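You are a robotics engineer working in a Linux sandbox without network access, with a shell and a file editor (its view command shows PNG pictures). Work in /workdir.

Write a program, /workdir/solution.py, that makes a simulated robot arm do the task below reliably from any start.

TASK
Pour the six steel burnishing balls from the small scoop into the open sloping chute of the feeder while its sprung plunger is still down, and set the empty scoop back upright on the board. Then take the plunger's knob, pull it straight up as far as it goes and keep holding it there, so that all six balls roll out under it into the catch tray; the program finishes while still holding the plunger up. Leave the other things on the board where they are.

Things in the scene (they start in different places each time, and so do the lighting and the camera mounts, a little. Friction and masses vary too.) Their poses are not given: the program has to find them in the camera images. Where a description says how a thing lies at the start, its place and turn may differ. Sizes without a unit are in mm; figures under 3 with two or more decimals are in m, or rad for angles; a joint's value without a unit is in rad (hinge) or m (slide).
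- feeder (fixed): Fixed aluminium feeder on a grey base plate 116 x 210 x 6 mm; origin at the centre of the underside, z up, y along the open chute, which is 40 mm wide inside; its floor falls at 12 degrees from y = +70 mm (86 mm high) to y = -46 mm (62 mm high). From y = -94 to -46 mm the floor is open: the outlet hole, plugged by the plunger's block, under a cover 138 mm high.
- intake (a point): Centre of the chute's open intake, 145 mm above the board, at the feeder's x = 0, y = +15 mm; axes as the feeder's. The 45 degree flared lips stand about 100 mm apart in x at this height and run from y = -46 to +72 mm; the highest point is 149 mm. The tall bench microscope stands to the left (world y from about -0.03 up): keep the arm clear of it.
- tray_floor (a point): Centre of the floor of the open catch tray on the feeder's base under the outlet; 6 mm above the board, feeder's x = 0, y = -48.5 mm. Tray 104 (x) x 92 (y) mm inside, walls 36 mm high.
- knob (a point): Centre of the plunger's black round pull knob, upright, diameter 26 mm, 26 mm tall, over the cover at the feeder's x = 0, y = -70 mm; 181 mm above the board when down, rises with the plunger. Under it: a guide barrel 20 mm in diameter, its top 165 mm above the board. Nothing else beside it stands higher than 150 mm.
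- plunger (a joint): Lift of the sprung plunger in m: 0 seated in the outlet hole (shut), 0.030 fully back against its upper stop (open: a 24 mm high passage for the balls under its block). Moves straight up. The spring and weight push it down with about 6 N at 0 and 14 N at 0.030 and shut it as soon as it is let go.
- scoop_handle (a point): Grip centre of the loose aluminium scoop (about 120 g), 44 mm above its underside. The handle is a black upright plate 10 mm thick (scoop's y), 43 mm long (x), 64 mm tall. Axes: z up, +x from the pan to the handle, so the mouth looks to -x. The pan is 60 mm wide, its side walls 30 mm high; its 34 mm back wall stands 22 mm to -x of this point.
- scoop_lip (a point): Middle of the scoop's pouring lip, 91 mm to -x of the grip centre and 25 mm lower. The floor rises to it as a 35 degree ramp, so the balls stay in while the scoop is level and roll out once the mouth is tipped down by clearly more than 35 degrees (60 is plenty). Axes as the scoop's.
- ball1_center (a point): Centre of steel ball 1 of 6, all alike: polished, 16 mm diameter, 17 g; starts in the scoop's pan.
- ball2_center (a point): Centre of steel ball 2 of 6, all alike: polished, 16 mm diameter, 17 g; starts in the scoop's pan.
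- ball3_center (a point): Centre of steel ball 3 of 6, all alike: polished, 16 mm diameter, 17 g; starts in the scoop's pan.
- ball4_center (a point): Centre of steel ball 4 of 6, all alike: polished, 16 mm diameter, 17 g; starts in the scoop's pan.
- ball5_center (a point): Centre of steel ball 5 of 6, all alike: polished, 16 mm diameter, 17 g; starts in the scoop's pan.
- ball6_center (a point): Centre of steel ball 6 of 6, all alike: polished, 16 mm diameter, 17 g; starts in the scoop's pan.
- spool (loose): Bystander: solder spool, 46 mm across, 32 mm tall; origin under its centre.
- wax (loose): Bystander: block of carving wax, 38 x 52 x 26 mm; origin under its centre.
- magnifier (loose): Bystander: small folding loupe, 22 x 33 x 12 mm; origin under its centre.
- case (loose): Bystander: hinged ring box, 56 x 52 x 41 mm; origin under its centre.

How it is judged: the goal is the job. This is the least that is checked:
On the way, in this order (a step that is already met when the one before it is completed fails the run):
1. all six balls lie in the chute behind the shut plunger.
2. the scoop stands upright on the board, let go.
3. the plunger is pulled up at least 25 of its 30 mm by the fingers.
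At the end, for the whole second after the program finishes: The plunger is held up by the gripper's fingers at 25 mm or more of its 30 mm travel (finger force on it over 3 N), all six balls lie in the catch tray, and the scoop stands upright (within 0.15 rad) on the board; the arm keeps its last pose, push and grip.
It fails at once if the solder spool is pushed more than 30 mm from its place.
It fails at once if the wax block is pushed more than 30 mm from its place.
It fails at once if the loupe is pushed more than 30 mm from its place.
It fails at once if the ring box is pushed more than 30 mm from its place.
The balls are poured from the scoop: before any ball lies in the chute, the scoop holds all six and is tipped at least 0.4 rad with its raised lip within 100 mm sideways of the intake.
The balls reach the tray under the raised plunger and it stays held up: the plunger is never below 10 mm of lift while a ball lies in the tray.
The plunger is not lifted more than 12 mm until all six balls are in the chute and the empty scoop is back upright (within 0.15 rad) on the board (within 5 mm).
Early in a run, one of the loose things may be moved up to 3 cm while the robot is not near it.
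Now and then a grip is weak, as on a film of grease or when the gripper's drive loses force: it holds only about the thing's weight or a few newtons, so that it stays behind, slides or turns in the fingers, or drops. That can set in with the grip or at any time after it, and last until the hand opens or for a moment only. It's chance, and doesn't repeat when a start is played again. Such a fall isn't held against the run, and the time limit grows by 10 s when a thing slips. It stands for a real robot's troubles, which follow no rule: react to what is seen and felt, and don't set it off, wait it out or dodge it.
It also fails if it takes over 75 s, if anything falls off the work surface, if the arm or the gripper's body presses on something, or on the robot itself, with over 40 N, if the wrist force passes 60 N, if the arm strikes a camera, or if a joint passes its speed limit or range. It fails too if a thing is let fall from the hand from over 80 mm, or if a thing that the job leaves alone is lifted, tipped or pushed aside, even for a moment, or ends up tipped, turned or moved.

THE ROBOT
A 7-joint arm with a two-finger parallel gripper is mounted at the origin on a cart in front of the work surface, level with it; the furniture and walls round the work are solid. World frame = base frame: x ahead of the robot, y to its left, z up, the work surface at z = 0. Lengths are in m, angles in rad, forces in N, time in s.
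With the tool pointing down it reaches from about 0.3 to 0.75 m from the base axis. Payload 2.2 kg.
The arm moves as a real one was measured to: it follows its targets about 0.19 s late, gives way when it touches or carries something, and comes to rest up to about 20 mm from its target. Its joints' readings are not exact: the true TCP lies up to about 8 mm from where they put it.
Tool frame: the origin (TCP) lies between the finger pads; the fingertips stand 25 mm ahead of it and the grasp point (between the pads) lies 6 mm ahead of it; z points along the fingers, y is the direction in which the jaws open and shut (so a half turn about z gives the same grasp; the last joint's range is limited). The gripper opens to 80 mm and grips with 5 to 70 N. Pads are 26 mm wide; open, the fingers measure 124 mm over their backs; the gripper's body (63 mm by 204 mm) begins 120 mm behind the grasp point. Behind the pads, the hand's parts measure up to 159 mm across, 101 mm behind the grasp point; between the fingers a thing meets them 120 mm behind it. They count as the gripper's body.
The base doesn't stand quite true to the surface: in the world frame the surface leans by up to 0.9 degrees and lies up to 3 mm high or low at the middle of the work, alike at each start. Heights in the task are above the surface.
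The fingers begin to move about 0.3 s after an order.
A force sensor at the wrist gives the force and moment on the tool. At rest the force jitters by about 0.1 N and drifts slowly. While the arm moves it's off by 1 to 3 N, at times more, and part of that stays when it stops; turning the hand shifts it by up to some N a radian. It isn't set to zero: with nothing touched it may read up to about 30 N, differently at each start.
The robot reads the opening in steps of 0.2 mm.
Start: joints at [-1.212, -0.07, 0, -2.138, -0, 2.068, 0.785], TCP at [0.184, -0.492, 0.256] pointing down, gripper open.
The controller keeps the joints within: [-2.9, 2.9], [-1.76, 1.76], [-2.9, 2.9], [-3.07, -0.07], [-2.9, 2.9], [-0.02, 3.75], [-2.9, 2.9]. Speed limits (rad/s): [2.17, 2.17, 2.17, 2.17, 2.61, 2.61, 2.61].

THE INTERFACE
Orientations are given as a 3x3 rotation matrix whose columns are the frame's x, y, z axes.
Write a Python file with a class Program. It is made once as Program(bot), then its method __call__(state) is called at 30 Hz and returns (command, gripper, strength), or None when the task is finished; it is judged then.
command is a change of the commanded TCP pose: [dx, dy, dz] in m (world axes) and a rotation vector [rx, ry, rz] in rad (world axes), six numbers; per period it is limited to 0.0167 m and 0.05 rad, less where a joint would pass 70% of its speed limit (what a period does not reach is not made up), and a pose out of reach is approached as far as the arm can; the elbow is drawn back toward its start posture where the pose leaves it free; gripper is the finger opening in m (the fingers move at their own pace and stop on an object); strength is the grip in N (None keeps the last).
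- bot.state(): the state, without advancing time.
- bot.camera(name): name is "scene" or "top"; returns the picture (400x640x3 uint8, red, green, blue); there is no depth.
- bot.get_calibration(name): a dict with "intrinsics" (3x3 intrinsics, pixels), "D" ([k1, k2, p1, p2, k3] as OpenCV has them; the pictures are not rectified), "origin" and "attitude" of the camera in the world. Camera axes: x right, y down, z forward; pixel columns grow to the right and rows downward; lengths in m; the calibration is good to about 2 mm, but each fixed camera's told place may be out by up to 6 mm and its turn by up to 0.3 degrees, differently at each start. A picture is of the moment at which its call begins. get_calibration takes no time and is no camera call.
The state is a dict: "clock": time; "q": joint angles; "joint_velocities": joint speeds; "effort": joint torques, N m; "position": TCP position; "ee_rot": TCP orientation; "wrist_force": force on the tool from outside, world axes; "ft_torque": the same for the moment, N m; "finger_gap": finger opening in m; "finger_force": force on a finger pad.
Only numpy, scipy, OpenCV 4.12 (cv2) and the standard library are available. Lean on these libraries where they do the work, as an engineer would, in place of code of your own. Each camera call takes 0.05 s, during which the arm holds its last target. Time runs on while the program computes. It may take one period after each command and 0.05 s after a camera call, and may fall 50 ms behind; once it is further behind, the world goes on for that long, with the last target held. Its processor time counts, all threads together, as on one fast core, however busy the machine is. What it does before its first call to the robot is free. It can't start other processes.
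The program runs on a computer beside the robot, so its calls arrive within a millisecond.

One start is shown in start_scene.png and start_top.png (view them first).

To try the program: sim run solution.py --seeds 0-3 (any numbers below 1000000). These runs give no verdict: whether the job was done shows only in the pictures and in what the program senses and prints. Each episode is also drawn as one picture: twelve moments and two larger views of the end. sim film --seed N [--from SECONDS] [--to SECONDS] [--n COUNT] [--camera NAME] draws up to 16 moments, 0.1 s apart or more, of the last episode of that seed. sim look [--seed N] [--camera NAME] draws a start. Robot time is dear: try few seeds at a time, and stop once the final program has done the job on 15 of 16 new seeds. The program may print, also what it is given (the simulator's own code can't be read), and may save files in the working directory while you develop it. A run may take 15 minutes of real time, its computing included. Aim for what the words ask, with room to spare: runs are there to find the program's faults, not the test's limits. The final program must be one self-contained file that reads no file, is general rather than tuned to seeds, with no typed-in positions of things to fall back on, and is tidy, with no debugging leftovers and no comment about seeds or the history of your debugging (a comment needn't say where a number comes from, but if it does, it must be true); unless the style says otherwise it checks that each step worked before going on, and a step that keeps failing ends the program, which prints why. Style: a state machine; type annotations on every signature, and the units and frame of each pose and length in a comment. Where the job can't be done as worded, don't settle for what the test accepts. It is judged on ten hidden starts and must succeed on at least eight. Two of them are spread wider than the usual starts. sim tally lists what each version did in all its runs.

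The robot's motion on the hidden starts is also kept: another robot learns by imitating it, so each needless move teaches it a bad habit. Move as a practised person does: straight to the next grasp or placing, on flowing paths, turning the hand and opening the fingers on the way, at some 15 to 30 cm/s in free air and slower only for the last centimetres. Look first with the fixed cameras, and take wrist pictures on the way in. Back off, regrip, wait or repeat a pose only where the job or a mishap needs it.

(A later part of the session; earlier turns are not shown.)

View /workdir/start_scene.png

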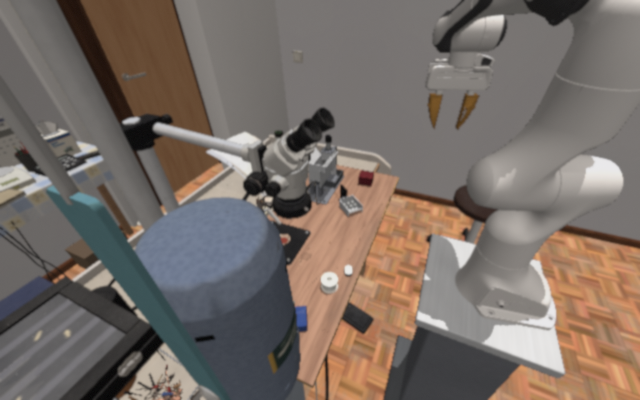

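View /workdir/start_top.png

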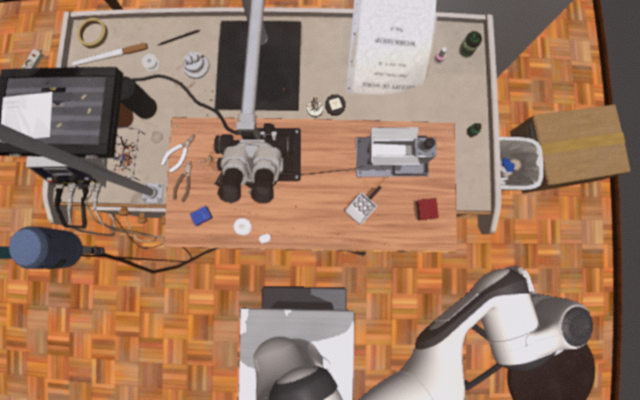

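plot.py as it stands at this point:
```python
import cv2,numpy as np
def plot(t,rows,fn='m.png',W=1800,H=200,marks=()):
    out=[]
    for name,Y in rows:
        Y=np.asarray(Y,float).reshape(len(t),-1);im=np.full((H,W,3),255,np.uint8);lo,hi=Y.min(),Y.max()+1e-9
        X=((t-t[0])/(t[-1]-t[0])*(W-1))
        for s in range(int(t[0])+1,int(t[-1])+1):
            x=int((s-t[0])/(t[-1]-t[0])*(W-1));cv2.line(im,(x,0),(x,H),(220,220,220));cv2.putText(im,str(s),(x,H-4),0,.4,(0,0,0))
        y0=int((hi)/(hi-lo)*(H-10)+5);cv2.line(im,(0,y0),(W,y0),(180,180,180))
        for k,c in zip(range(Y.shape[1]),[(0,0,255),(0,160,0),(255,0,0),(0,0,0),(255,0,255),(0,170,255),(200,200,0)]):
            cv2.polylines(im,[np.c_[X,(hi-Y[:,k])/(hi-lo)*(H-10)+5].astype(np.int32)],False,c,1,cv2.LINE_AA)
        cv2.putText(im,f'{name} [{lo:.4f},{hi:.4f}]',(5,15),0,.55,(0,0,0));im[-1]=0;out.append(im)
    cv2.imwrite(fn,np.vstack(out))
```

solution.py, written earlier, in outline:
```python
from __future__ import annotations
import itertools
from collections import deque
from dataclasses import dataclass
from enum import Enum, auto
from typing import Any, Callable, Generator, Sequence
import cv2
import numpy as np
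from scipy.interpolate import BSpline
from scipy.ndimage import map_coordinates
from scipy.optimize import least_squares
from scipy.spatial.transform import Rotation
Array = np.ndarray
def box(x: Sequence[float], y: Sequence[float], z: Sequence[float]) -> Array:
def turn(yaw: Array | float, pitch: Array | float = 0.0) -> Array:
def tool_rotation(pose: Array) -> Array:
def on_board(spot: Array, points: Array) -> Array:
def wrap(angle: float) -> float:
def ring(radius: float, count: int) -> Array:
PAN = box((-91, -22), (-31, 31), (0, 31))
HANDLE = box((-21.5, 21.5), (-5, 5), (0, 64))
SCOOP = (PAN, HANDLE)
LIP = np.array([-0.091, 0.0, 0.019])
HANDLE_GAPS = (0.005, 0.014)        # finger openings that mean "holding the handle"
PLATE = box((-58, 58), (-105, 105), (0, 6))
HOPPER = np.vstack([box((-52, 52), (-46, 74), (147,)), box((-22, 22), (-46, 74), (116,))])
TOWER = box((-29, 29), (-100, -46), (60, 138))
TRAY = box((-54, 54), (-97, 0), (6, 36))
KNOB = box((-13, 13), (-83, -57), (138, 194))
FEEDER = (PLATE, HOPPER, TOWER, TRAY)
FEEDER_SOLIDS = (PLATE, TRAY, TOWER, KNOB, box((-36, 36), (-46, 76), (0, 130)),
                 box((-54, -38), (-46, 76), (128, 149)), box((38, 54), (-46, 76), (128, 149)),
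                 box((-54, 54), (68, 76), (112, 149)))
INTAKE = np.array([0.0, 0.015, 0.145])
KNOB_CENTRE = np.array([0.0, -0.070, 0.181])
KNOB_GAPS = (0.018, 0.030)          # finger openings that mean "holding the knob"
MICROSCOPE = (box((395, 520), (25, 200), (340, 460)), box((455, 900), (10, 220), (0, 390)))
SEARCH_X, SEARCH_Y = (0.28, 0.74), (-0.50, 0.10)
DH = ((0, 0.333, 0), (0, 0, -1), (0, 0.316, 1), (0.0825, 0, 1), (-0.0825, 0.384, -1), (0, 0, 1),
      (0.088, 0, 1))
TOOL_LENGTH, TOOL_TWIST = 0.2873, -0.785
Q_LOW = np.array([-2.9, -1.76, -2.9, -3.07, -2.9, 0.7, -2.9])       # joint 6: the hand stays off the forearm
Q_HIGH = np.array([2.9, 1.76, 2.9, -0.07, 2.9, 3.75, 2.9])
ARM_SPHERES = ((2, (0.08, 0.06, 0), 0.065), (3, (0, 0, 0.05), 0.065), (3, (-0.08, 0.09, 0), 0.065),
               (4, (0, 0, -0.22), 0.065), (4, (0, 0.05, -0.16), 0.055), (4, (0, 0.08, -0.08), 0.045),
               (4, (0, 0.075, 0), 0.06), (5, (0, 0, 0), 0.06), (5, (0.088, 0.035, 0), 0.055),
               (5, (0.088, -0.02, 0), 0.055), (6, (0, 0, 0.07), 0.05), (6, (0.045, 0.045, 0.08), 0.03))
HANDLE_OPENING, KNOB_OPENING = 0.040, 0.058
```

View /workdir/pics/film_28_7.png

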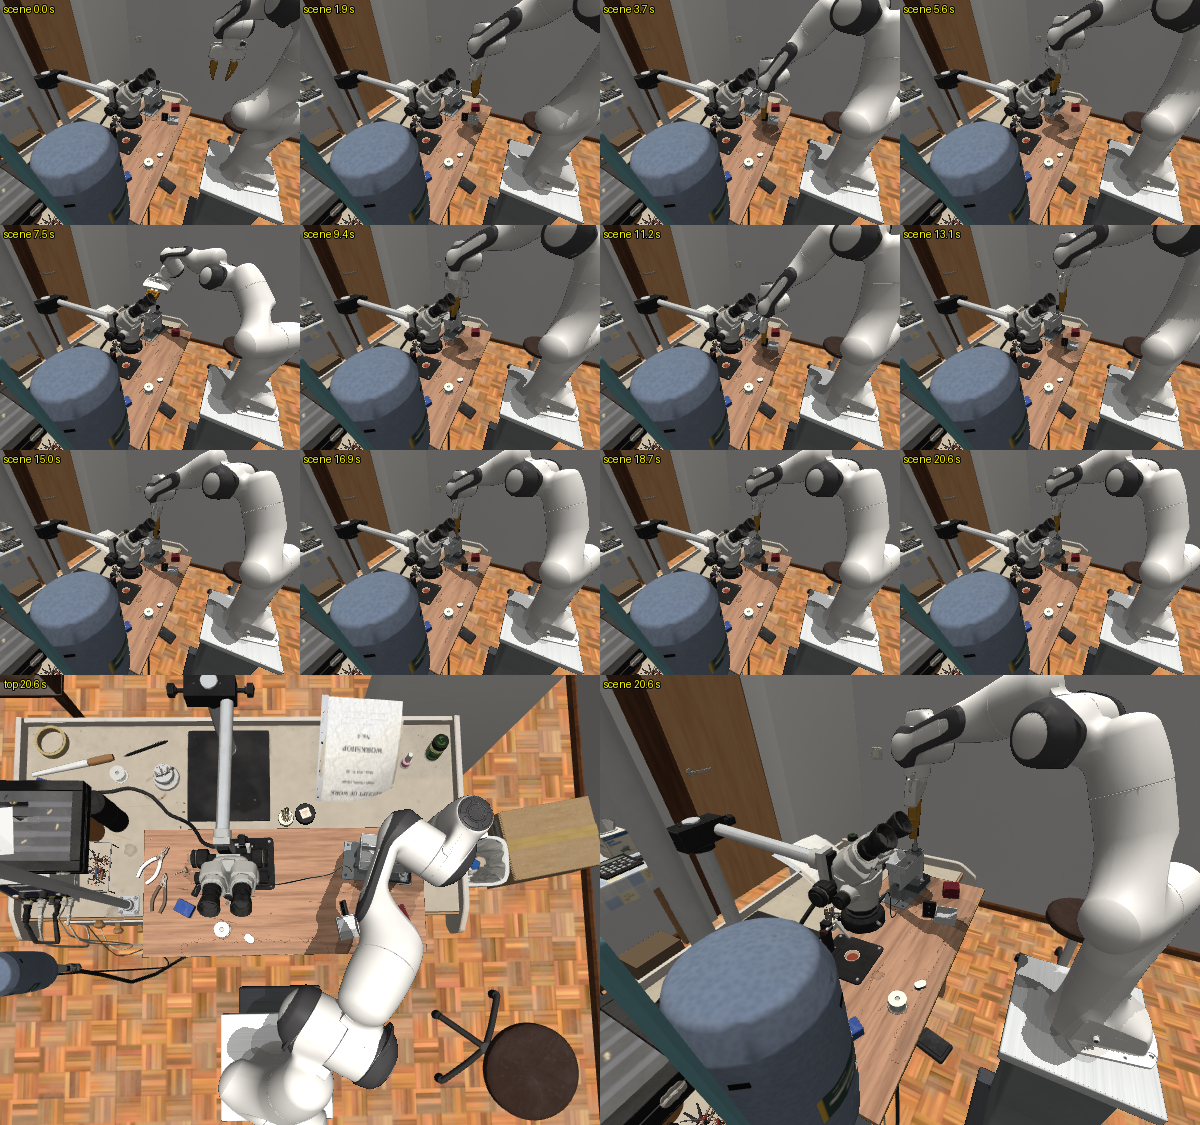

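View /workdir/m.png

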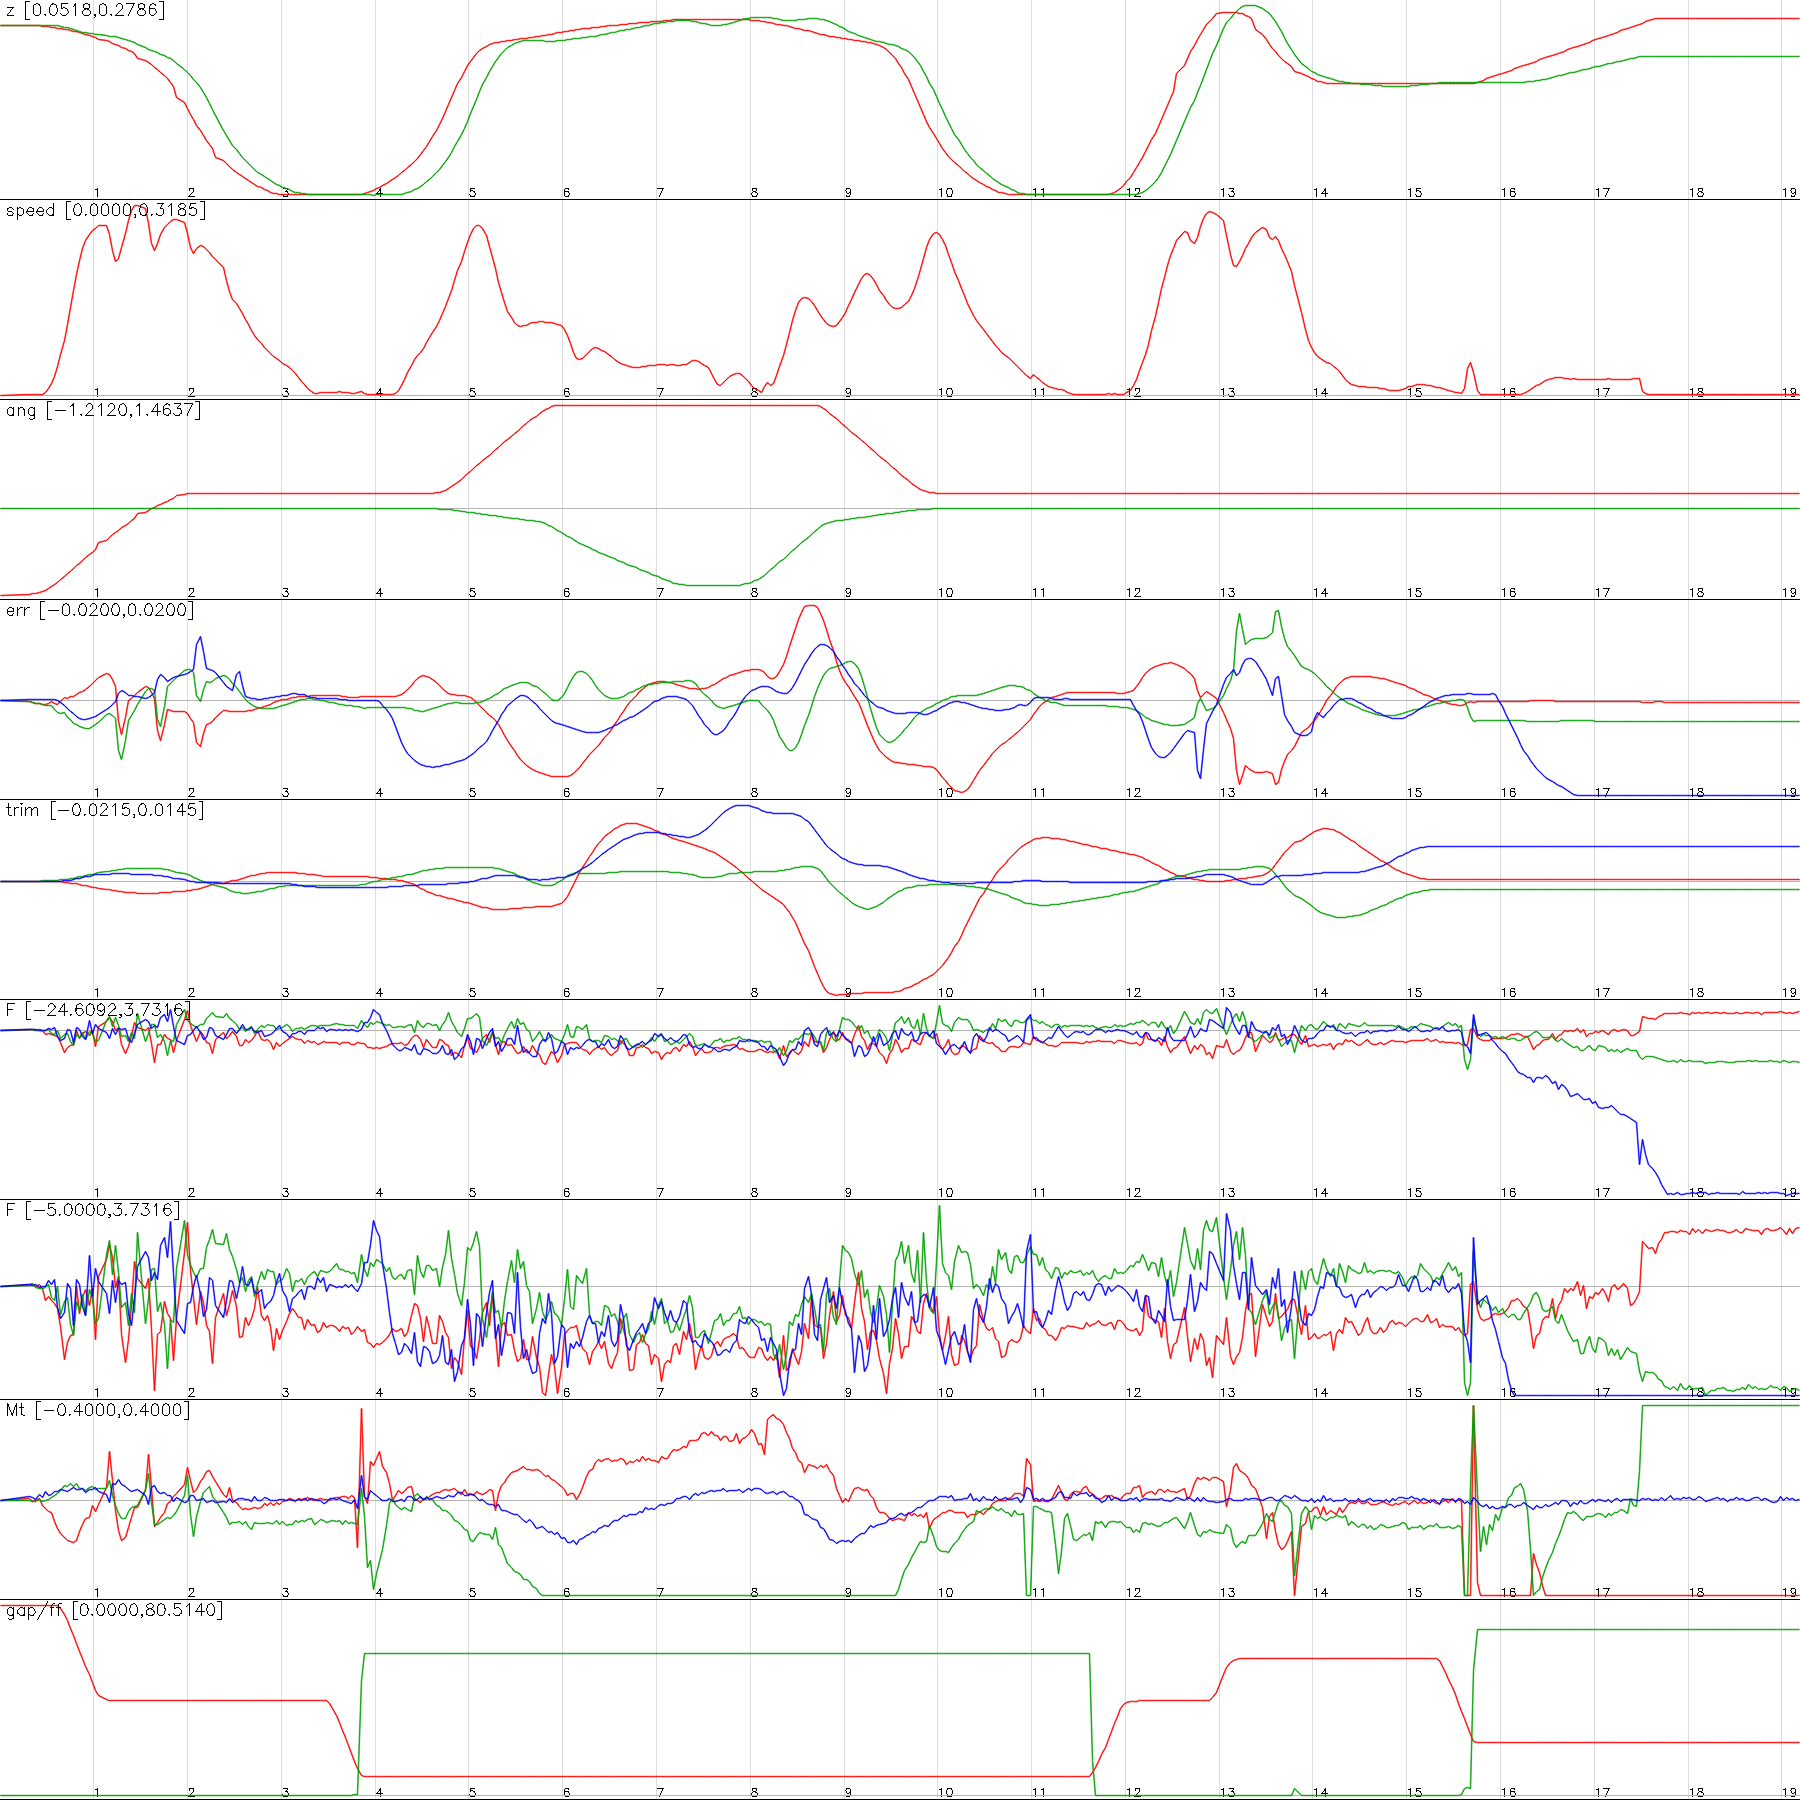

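```bash
cd /workdir; cat > ident.py <<'E'
import pickle,sys
from solution import *
from plot import plot
D=[]
for f in sys.argv[1:]:
  l=pickle.load(open(f'runs/{f}.pkl','rb'))['log']
  l=[a for a in l if a[3] in('REACH_SCOOP','GRIP_SCOOP','POUR','SET_DOWN','REACH_KNOB','LIFT_SCOOP','CARRY')]
  g=lambda k:np.array([a[0][k] for a in l]);t=g('clock');c=np.array([a[1] for a in l]);tr=np.array([a[2] for a in l]);q=g('q')
  D.append((t,c,tr,q,g('position'),g('ee_rot'),g('joint_velocities'),g('finger_force')>20))
for tau in(.08,.12,.16,.2,.24):
  A=[];B=[]
  for t,c,tr,q,p,R,v,hold in D:
    I=lambda X:np.array([np.interp(t-tau,t,x) for x in X.T]).T
    cd,td=I(c),I(tr)
    e=np.c_[cd[:,:3]+td[:,:3]-p,.3*Rotation.from_matrix(Rotation.from_rotvec(td[:,3:]).as_matrix()@tool_rotation(cd)@R.transpose(0,2,1)).as_rotvec()]
    o,r=link_frames(q);ax=r[:,:7,:,2];J=np.concatenate([np.cross(ax,o[:,7:]-o[:,:7]),.3*ax],2).transpose(0,2,1)
    acc=np.gradient(v,t,axis=0)
    X=np.concatenate([J*v[:,None],J*np.tanh(v/.02)[:,None],J*acc[:,None],J*(J[:,2]*hold[:,None]*1.7)[:,None]],2)
    A.append(X.reshape(-1,28));B.append(e.ravel())
  A=np.vstack(A);B=np.concatenate(B);w=np.linalg.solve(A.T@A+1e-4*np.eye(28),A.T@B)
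  np.set_printoptions(suppress=True,linewidth=150);print(tau,B.std(),(B-A@w).std());print(w.reshape(4,7).round(4))
E
python3 ident.py 7; cat > caps.py <<'E'
import pickle,sys
from solution import *
T=[];U=[]
for f in sys.argv[1:]:
  for n,im,cal,st,step in pickle.load(open(f'runs/{f}.pkl','rb'))['pics']:
    if n!='top':continue
    p=Picture(im,cal,st);o=p.camera_offset();print(f,step,round(st['clock'],2),None if o is None else (o*1e3).round(1),st['position'].round(2),st['ee_rot'][:,2].round(2))
    c=st['position']+st['ee_rot']@CAP_CENTRE+np.r_[o if o is not None else (0,0),0];u=p.project(c).astype(int)
    a=cv2.resize(cv2.getRectSubPix(im,(61,61),(float(u[0]),float(u[1])))[...,::-1],None,fx=4,fy=4,interpolation=cv2.INTER_CUBIC)
    for x in (p.project(c+ring(CAP_RADIUS,24)@st['ee_rot'].T)-u+30.5)*4-.5: cv2.circle(a,tuple(x.round().astype(int)),1,(0,255,0))
    T.append(np.vstack([a,cv2.resize(im[90:250,320:480,::-1],(244,244))]))
while len(T)%7:T.append(T[0]*0)
cv2.imwrite('a.png',np.vstack([np.hstack(T[k:k+7]) for k in range(0,len(T),7)]))
E
python3 caps.py 7
```

View /workdir/a.png

```text
0.08 0.017170421146760397 0.004321391530826826
[[ 0.1208  0.1792  0.1411  0.1891  0.1807  0.1477  0.1433]
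 [ 0.0052  0.0004  0.0036 -0.0036  0.0088  0.0139  0.0208]
 [ 0.0105  0.0138  0.0002  0.0084  0.0059  0.0052  0.0023]
 [ 0.      0.016  -0.0301 -0.0107  0.0329  0.0516 -0.    ]]
0.12 0.013663722127245129 0.004053838194530771
[[ 0.0888  0.1435  0.0998  0.1531  0.1398  0.1096  0.1041]
 [ 0.0042  0.0002  0.0037 -0.0037  0.0092  0.0148  0.0206]
 [ 0.0076  0.0098 -0.0023  0.0049  0.0015  0.0024 -0.0002]
 [ 0.      0.0152 -0.0273 -0.01    0.0345  0.0477  0.    ]]
0.16 0.01028275655724801 0.0038774907424094915
[[ 0.0562  0.1066  0.0596  0.1158  0.0968  0.0703  0.0647]
 [ 0.0032  0.      0.0036 -0.0037  0.0097  0.0157  0.0201]
 [ 0.006   0.007  -0.0021  0.0025 -0.0014  0.0004 -0.0018]
 [ 0.      0.0148 -0.0252 -0.0097  0.0369  0.043   0.    ]]
0.2 0.0072865394794412956 0.0038039990606489075
[[ 0.0209  0.0691  0.0234  0.0774  0.053   0.03    0.0247]
 [ 0.0023 -0.0003  0.0031 -0.0036  0.0103  0.0166  0.0198]
 [ 0.0051  0.0048 -0.0023  0.0007 -0.003  -0.0009 -0.0036]
 [ 0.      0.0146 -0.0246 -0.0096  0.0401  0.0392  0.    ]]
0.24 0.005391365398095785 0.0037971003542334254
[[-0.0162  0.0316 -0.0103  0.0385  0.0095 -0.0107 -0.0158]
 [ 0.0018 -0.0007  0.0024 -0.0034  0.0107  0.0173  0.0196]
 [ 0.005   0.0036 -0.003  -0.0003 -0.0029 -0.0013 -0.0041]
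 [ 0.      0.0146 -0.0245 -0.0097  0.0431  0.0352  0.    ]]
7 SURVEY 0.0 [0.2 3.2] [ 0.18 -0.49  0.25] [-0.  0. -1.]
7 REACH_SCOOP 1.05 [-1.4  2.2] [ 0.25 -0.43  0.24] [-0.02  0.02 -1.  ]
7 REACH_SCOOP 1.47 [-2.   1.2] [ 0.33 -0.35  0.23] [-0.02  0.01 -1.  ]
7 REACH_SCOOP 1.88 [-2.4 -1.4] [ 0.4  -0.26  0.21] [-0.01 -0.01 -1.  ]
7 REACH_SCOOP 2.3 [-2.2 -1. ] [ 0.45 -0.2   0.15] [ 0.  0. -1.]
7 REACH_KNOB 12.55 [-2.  -1.2] [ 0.47 -0.21  0.12] [-0.   -0.01 -1.  ]
7 REACH_KNOB 12.97 [-3.  -1.6] [ 0.48 -0.24  0.23] [ 0.01 -0.01 -1.  ]
7 REACH_KNOB 13.38 [-2.2  0.6] [ 0.53 -0.31  0.28] [ 0.01 -0.01 -1.  ]
7 REACH_KNOB 13.8 [-2.8  1. ] [ 0.58 -0.37  0.22] [-0.03  0.02 -1.  ]
7 DONE 19.18 [-3.   1.2] [ 0.59 -0.39  0.22] [ 0.01 -0.01 -1.  ]
```

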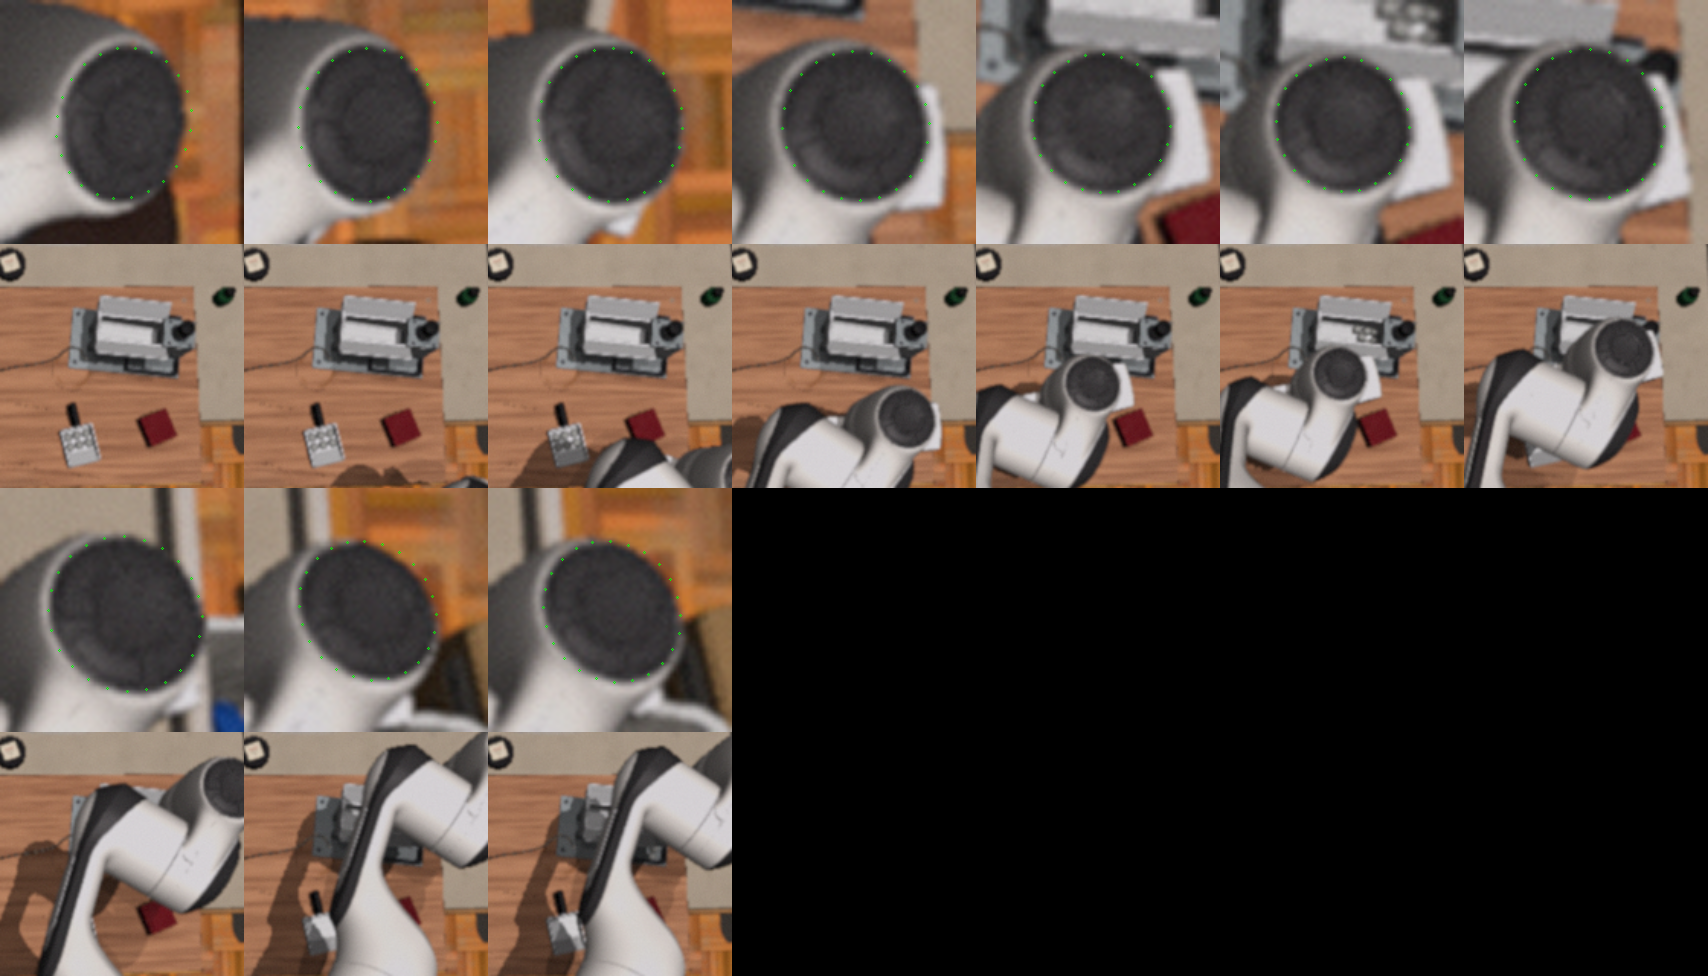

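```bash
cd /workdir; cat > ident2.py <<'E'
import pickle,sys
from solution import *
from plot import plot
l=pickle.load(open(f'runs/{sys.argv[1]}.pkl','rb'))['log']
l=[a for a in l if a[0]['clock']<15]
g=lambda k:np.array([a[0][k] for a in l]);t=g('clock');c=np.array([a[1] for a in l]);tr=np.array([a[2] for a in l]);q=g('q');p=g('position');R=g('ee_rot');v=g('joint_velocities')
tau=.2
I=lambda X:np.array([np.interp(t-tau,t,x) for x in X.T]).T
cd,td=I(c),I(tr)
e=np.c_[cd[:,:3]+td[:,:3]-p,.3*Rotation.from_matrix(Rotation.from_rotvec(td[:,3:]).as_matrix()@tool_rotation(cd)@R.transpose(0,2,1)).as_rotvec()]
o,r=link_frames(q);ax=r[:,:7,:,2];J=np.concatenate([np.cross(ax,o[:,7:]-o[:,:7]),.3*ax],2).transpose(0,2,1)
k=[0,1,3,4,5,6]
dq=np.linalg.solve(J[:,:,k],e[...,None])[...,0]
plot(t,[(f'j{j+1}',np.c_[dq[:,i],v[:,j]*.05,v[:,2]*.05*(j==0)]) for i,j in enumerate(k)]+[('eff',g('effort')-g('effort')[0]),('q',q-q[0])])
E
python3 ident2.py 7
```

View /workdir/m.png

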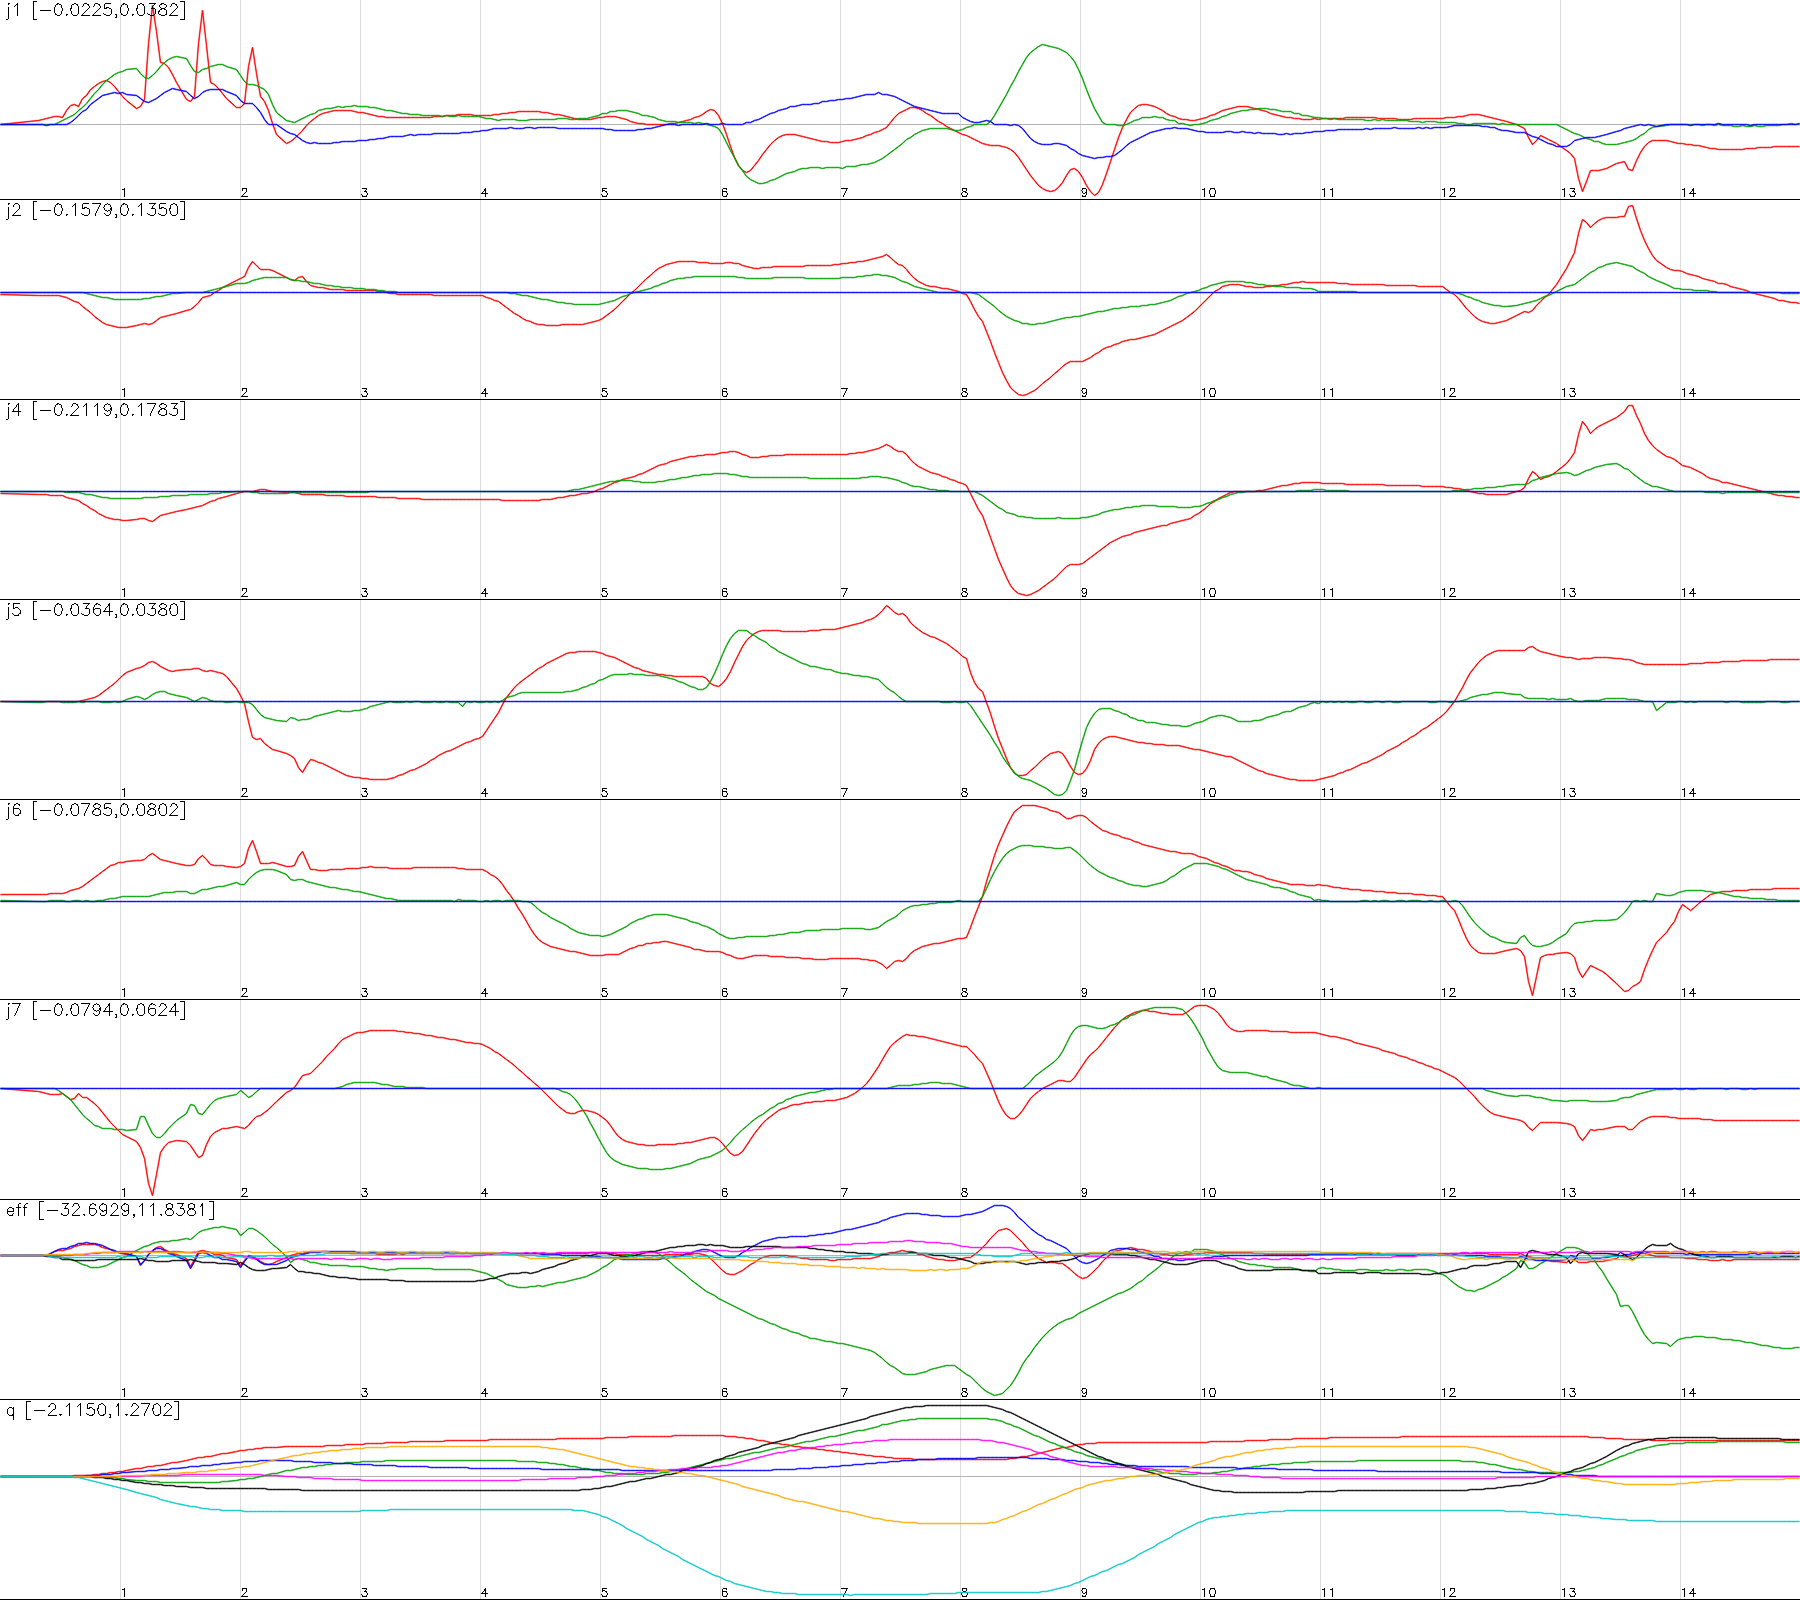

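```bash
cd /workdir; cat > ident.py <<'E'
import pickle,sys
from solution import *
np.set_printoptions(suppress=True,linewidth=150)
D=[]
for f in sys.argv[1:]:
  l=pickle.load(open(f'runs/{f}.pkl','rb'))['log']
  l=[a for a in l if a[3] in('REACH_SCOOP','GRIP_SCOOP','POUR','SET_DOWN','REACH_KNOB','LIFT_SCOOP','CARRY')]
  g=lambda k:np.array([a[0][k] for a in l]);t=g('clock');c=np.array([a[1] for a in l]);tr=np.array([a[2] for a in l]);q=g('q')
  D.append((t,c,tr,q,g('position'),g('ee_rot'),g('joint_velocities'),g('finger_force')>20))
Kq=np.diag([40,30,50,25,35,25,10.])
for tau in(.06,.1,.14):
 for kx,kr in((200,8),(400,15),(750,15),(750,30)):
  A=[];B=[]
  for t,c,tr,q,p,R,v,hold in D:
    I=lambda X:np.array([np.interp(t-tau,t,x) for x in X.T]).T
    cd,td=I(c),I(tr)
    e=np.c_[cd[:,:3]+td[:,:3]-p,Rotation.from_matrix(Rotation.from_rotvec(td[:,3:]).as_matrix()@tool_rotation(cd)@R.transpose(0,2,1)).as_rotvec()]
    o,r=link_frames(q);ax=r[:,:7,:,2];J=np.concatenate([np.cross(ax,o[:,7:]-o[:,:7]),ax],2).transpose(0,2,1)
    Jf=np.concatenate([np.cross(ax,(o[:,7:]-.18*r[:,7:,:,2])-o[:,:7]),ax],2).transpose(0,2,1)
    C=J@np.linalg.inv(Kq+Jf.transpose(0,2,1)@np.diag([kx]*3+[kr]*3)@Jf)
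    acc=np.gradient(v,t,axis=0);V=(Jf@v[...,None])
    X=np.concatenate([C*v[:,None],C*np.tanh(v/.02)[:,None],C*acc[:,None],J@v[...,None],C@Jf[:,:3].transpose(0,2,1)@V[:,:3],C@Jf[:,3:].transpose(0,2,1)@V[:,3:],C@(J[:,2]*hold[:,None])[...,None]],2)
    W=np.array([1,1,1,.2,.2,.2]);ok=np.convolve(np.gradient(t)>.04,np.ones(9),'same')==0
    A.append((X*W[:,None])[ok].reshape(-1,25));B.append((e*W)[ok].ravel())
  A=np.vstack(A);B=np.concatenate(B);w=np.linalg.solve(A.T@A+1e-7*np.eye(25),A.T@B)
  print(tau,kx,kr,(B-A@w).reshape(-1,6).std(0).round(4));
  if kx==400:print(w[:21].reshape(3,7).round(2),w[21:].round(3))
E
python3 ident.py 7
```

```text
0.06 200 8 [0.0035 0.0024 0.0034 0.0015 0.0017 0.0016]
0.06 400 15 [0.0036 0.0025 0.0037 0.0016 0.0015 0.0016]
[[-7.08  4.23 -0.02  5.11  1.02 -0.37  0.02]
 [ 2.18  1.01  1.28  0.33  0.47  0.92  0.55]
 [ 4.28  2.21  2.49  0.42  0.11  0.03  0.16]] [ 0.13  -0.017  0.658  2.923]
0.06 750 15 [0.0037 0.0029 0.004  0.002  0.0016 0.0017]
0.06 750 30 [0.0037 0.0026 0.004  0.0018 0.0014 0.0017]
0.1 200 8 [0.003  0.002  0.0028 0.0012 0.0014 0.0014]
0.1 400 15 [0.0031 0.0021 0.003  0.0013 0.0012 0.0014]
[[-5.13  4.29  1.73  4.92  0.92 -0.43 -0.03]
 [ 1.81  0.92  1.07  0.24  0.45  0.9   0.52]
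 [ 3.16  1.66  1.26  0.17 -0.06 -0.04  0.02]] [ 0.098 -0.404  0.553  2.858]
0.1 750 15 [0.0032 0.0025 0.0031 0.0016 0.0013 0.0015]
0.1 750 30 [0.0032 0.0022 0.0032 0.0014 0.0012 0.0014]
0.14 200 8 [0.0028 0.0019 0.0025 0.0012 0.0013 0.0014]
0.14 400 15 [0.0028 0.002  0.0026 0.0012 0.0011 0.0013]
[[-3.71  4.38  3.61  4.73  0.78 -0.5  -0.07]
 [ 1.53  0.81  0.89  0.19  0.43  0.89  0.51]
 [ 2.25  1.19  0.25 -0.06 -0.18 -0.1  -0.08]] [ 0.065 -0.756  0.443  2.791]
0.14 750 15 [0.0029 0.0023 0.0027 0.0015 0.0012 0.0014]
0.14 750 30 [0.0029 0.0021 0.0027 0.0013 0.0011 0.0013]
```

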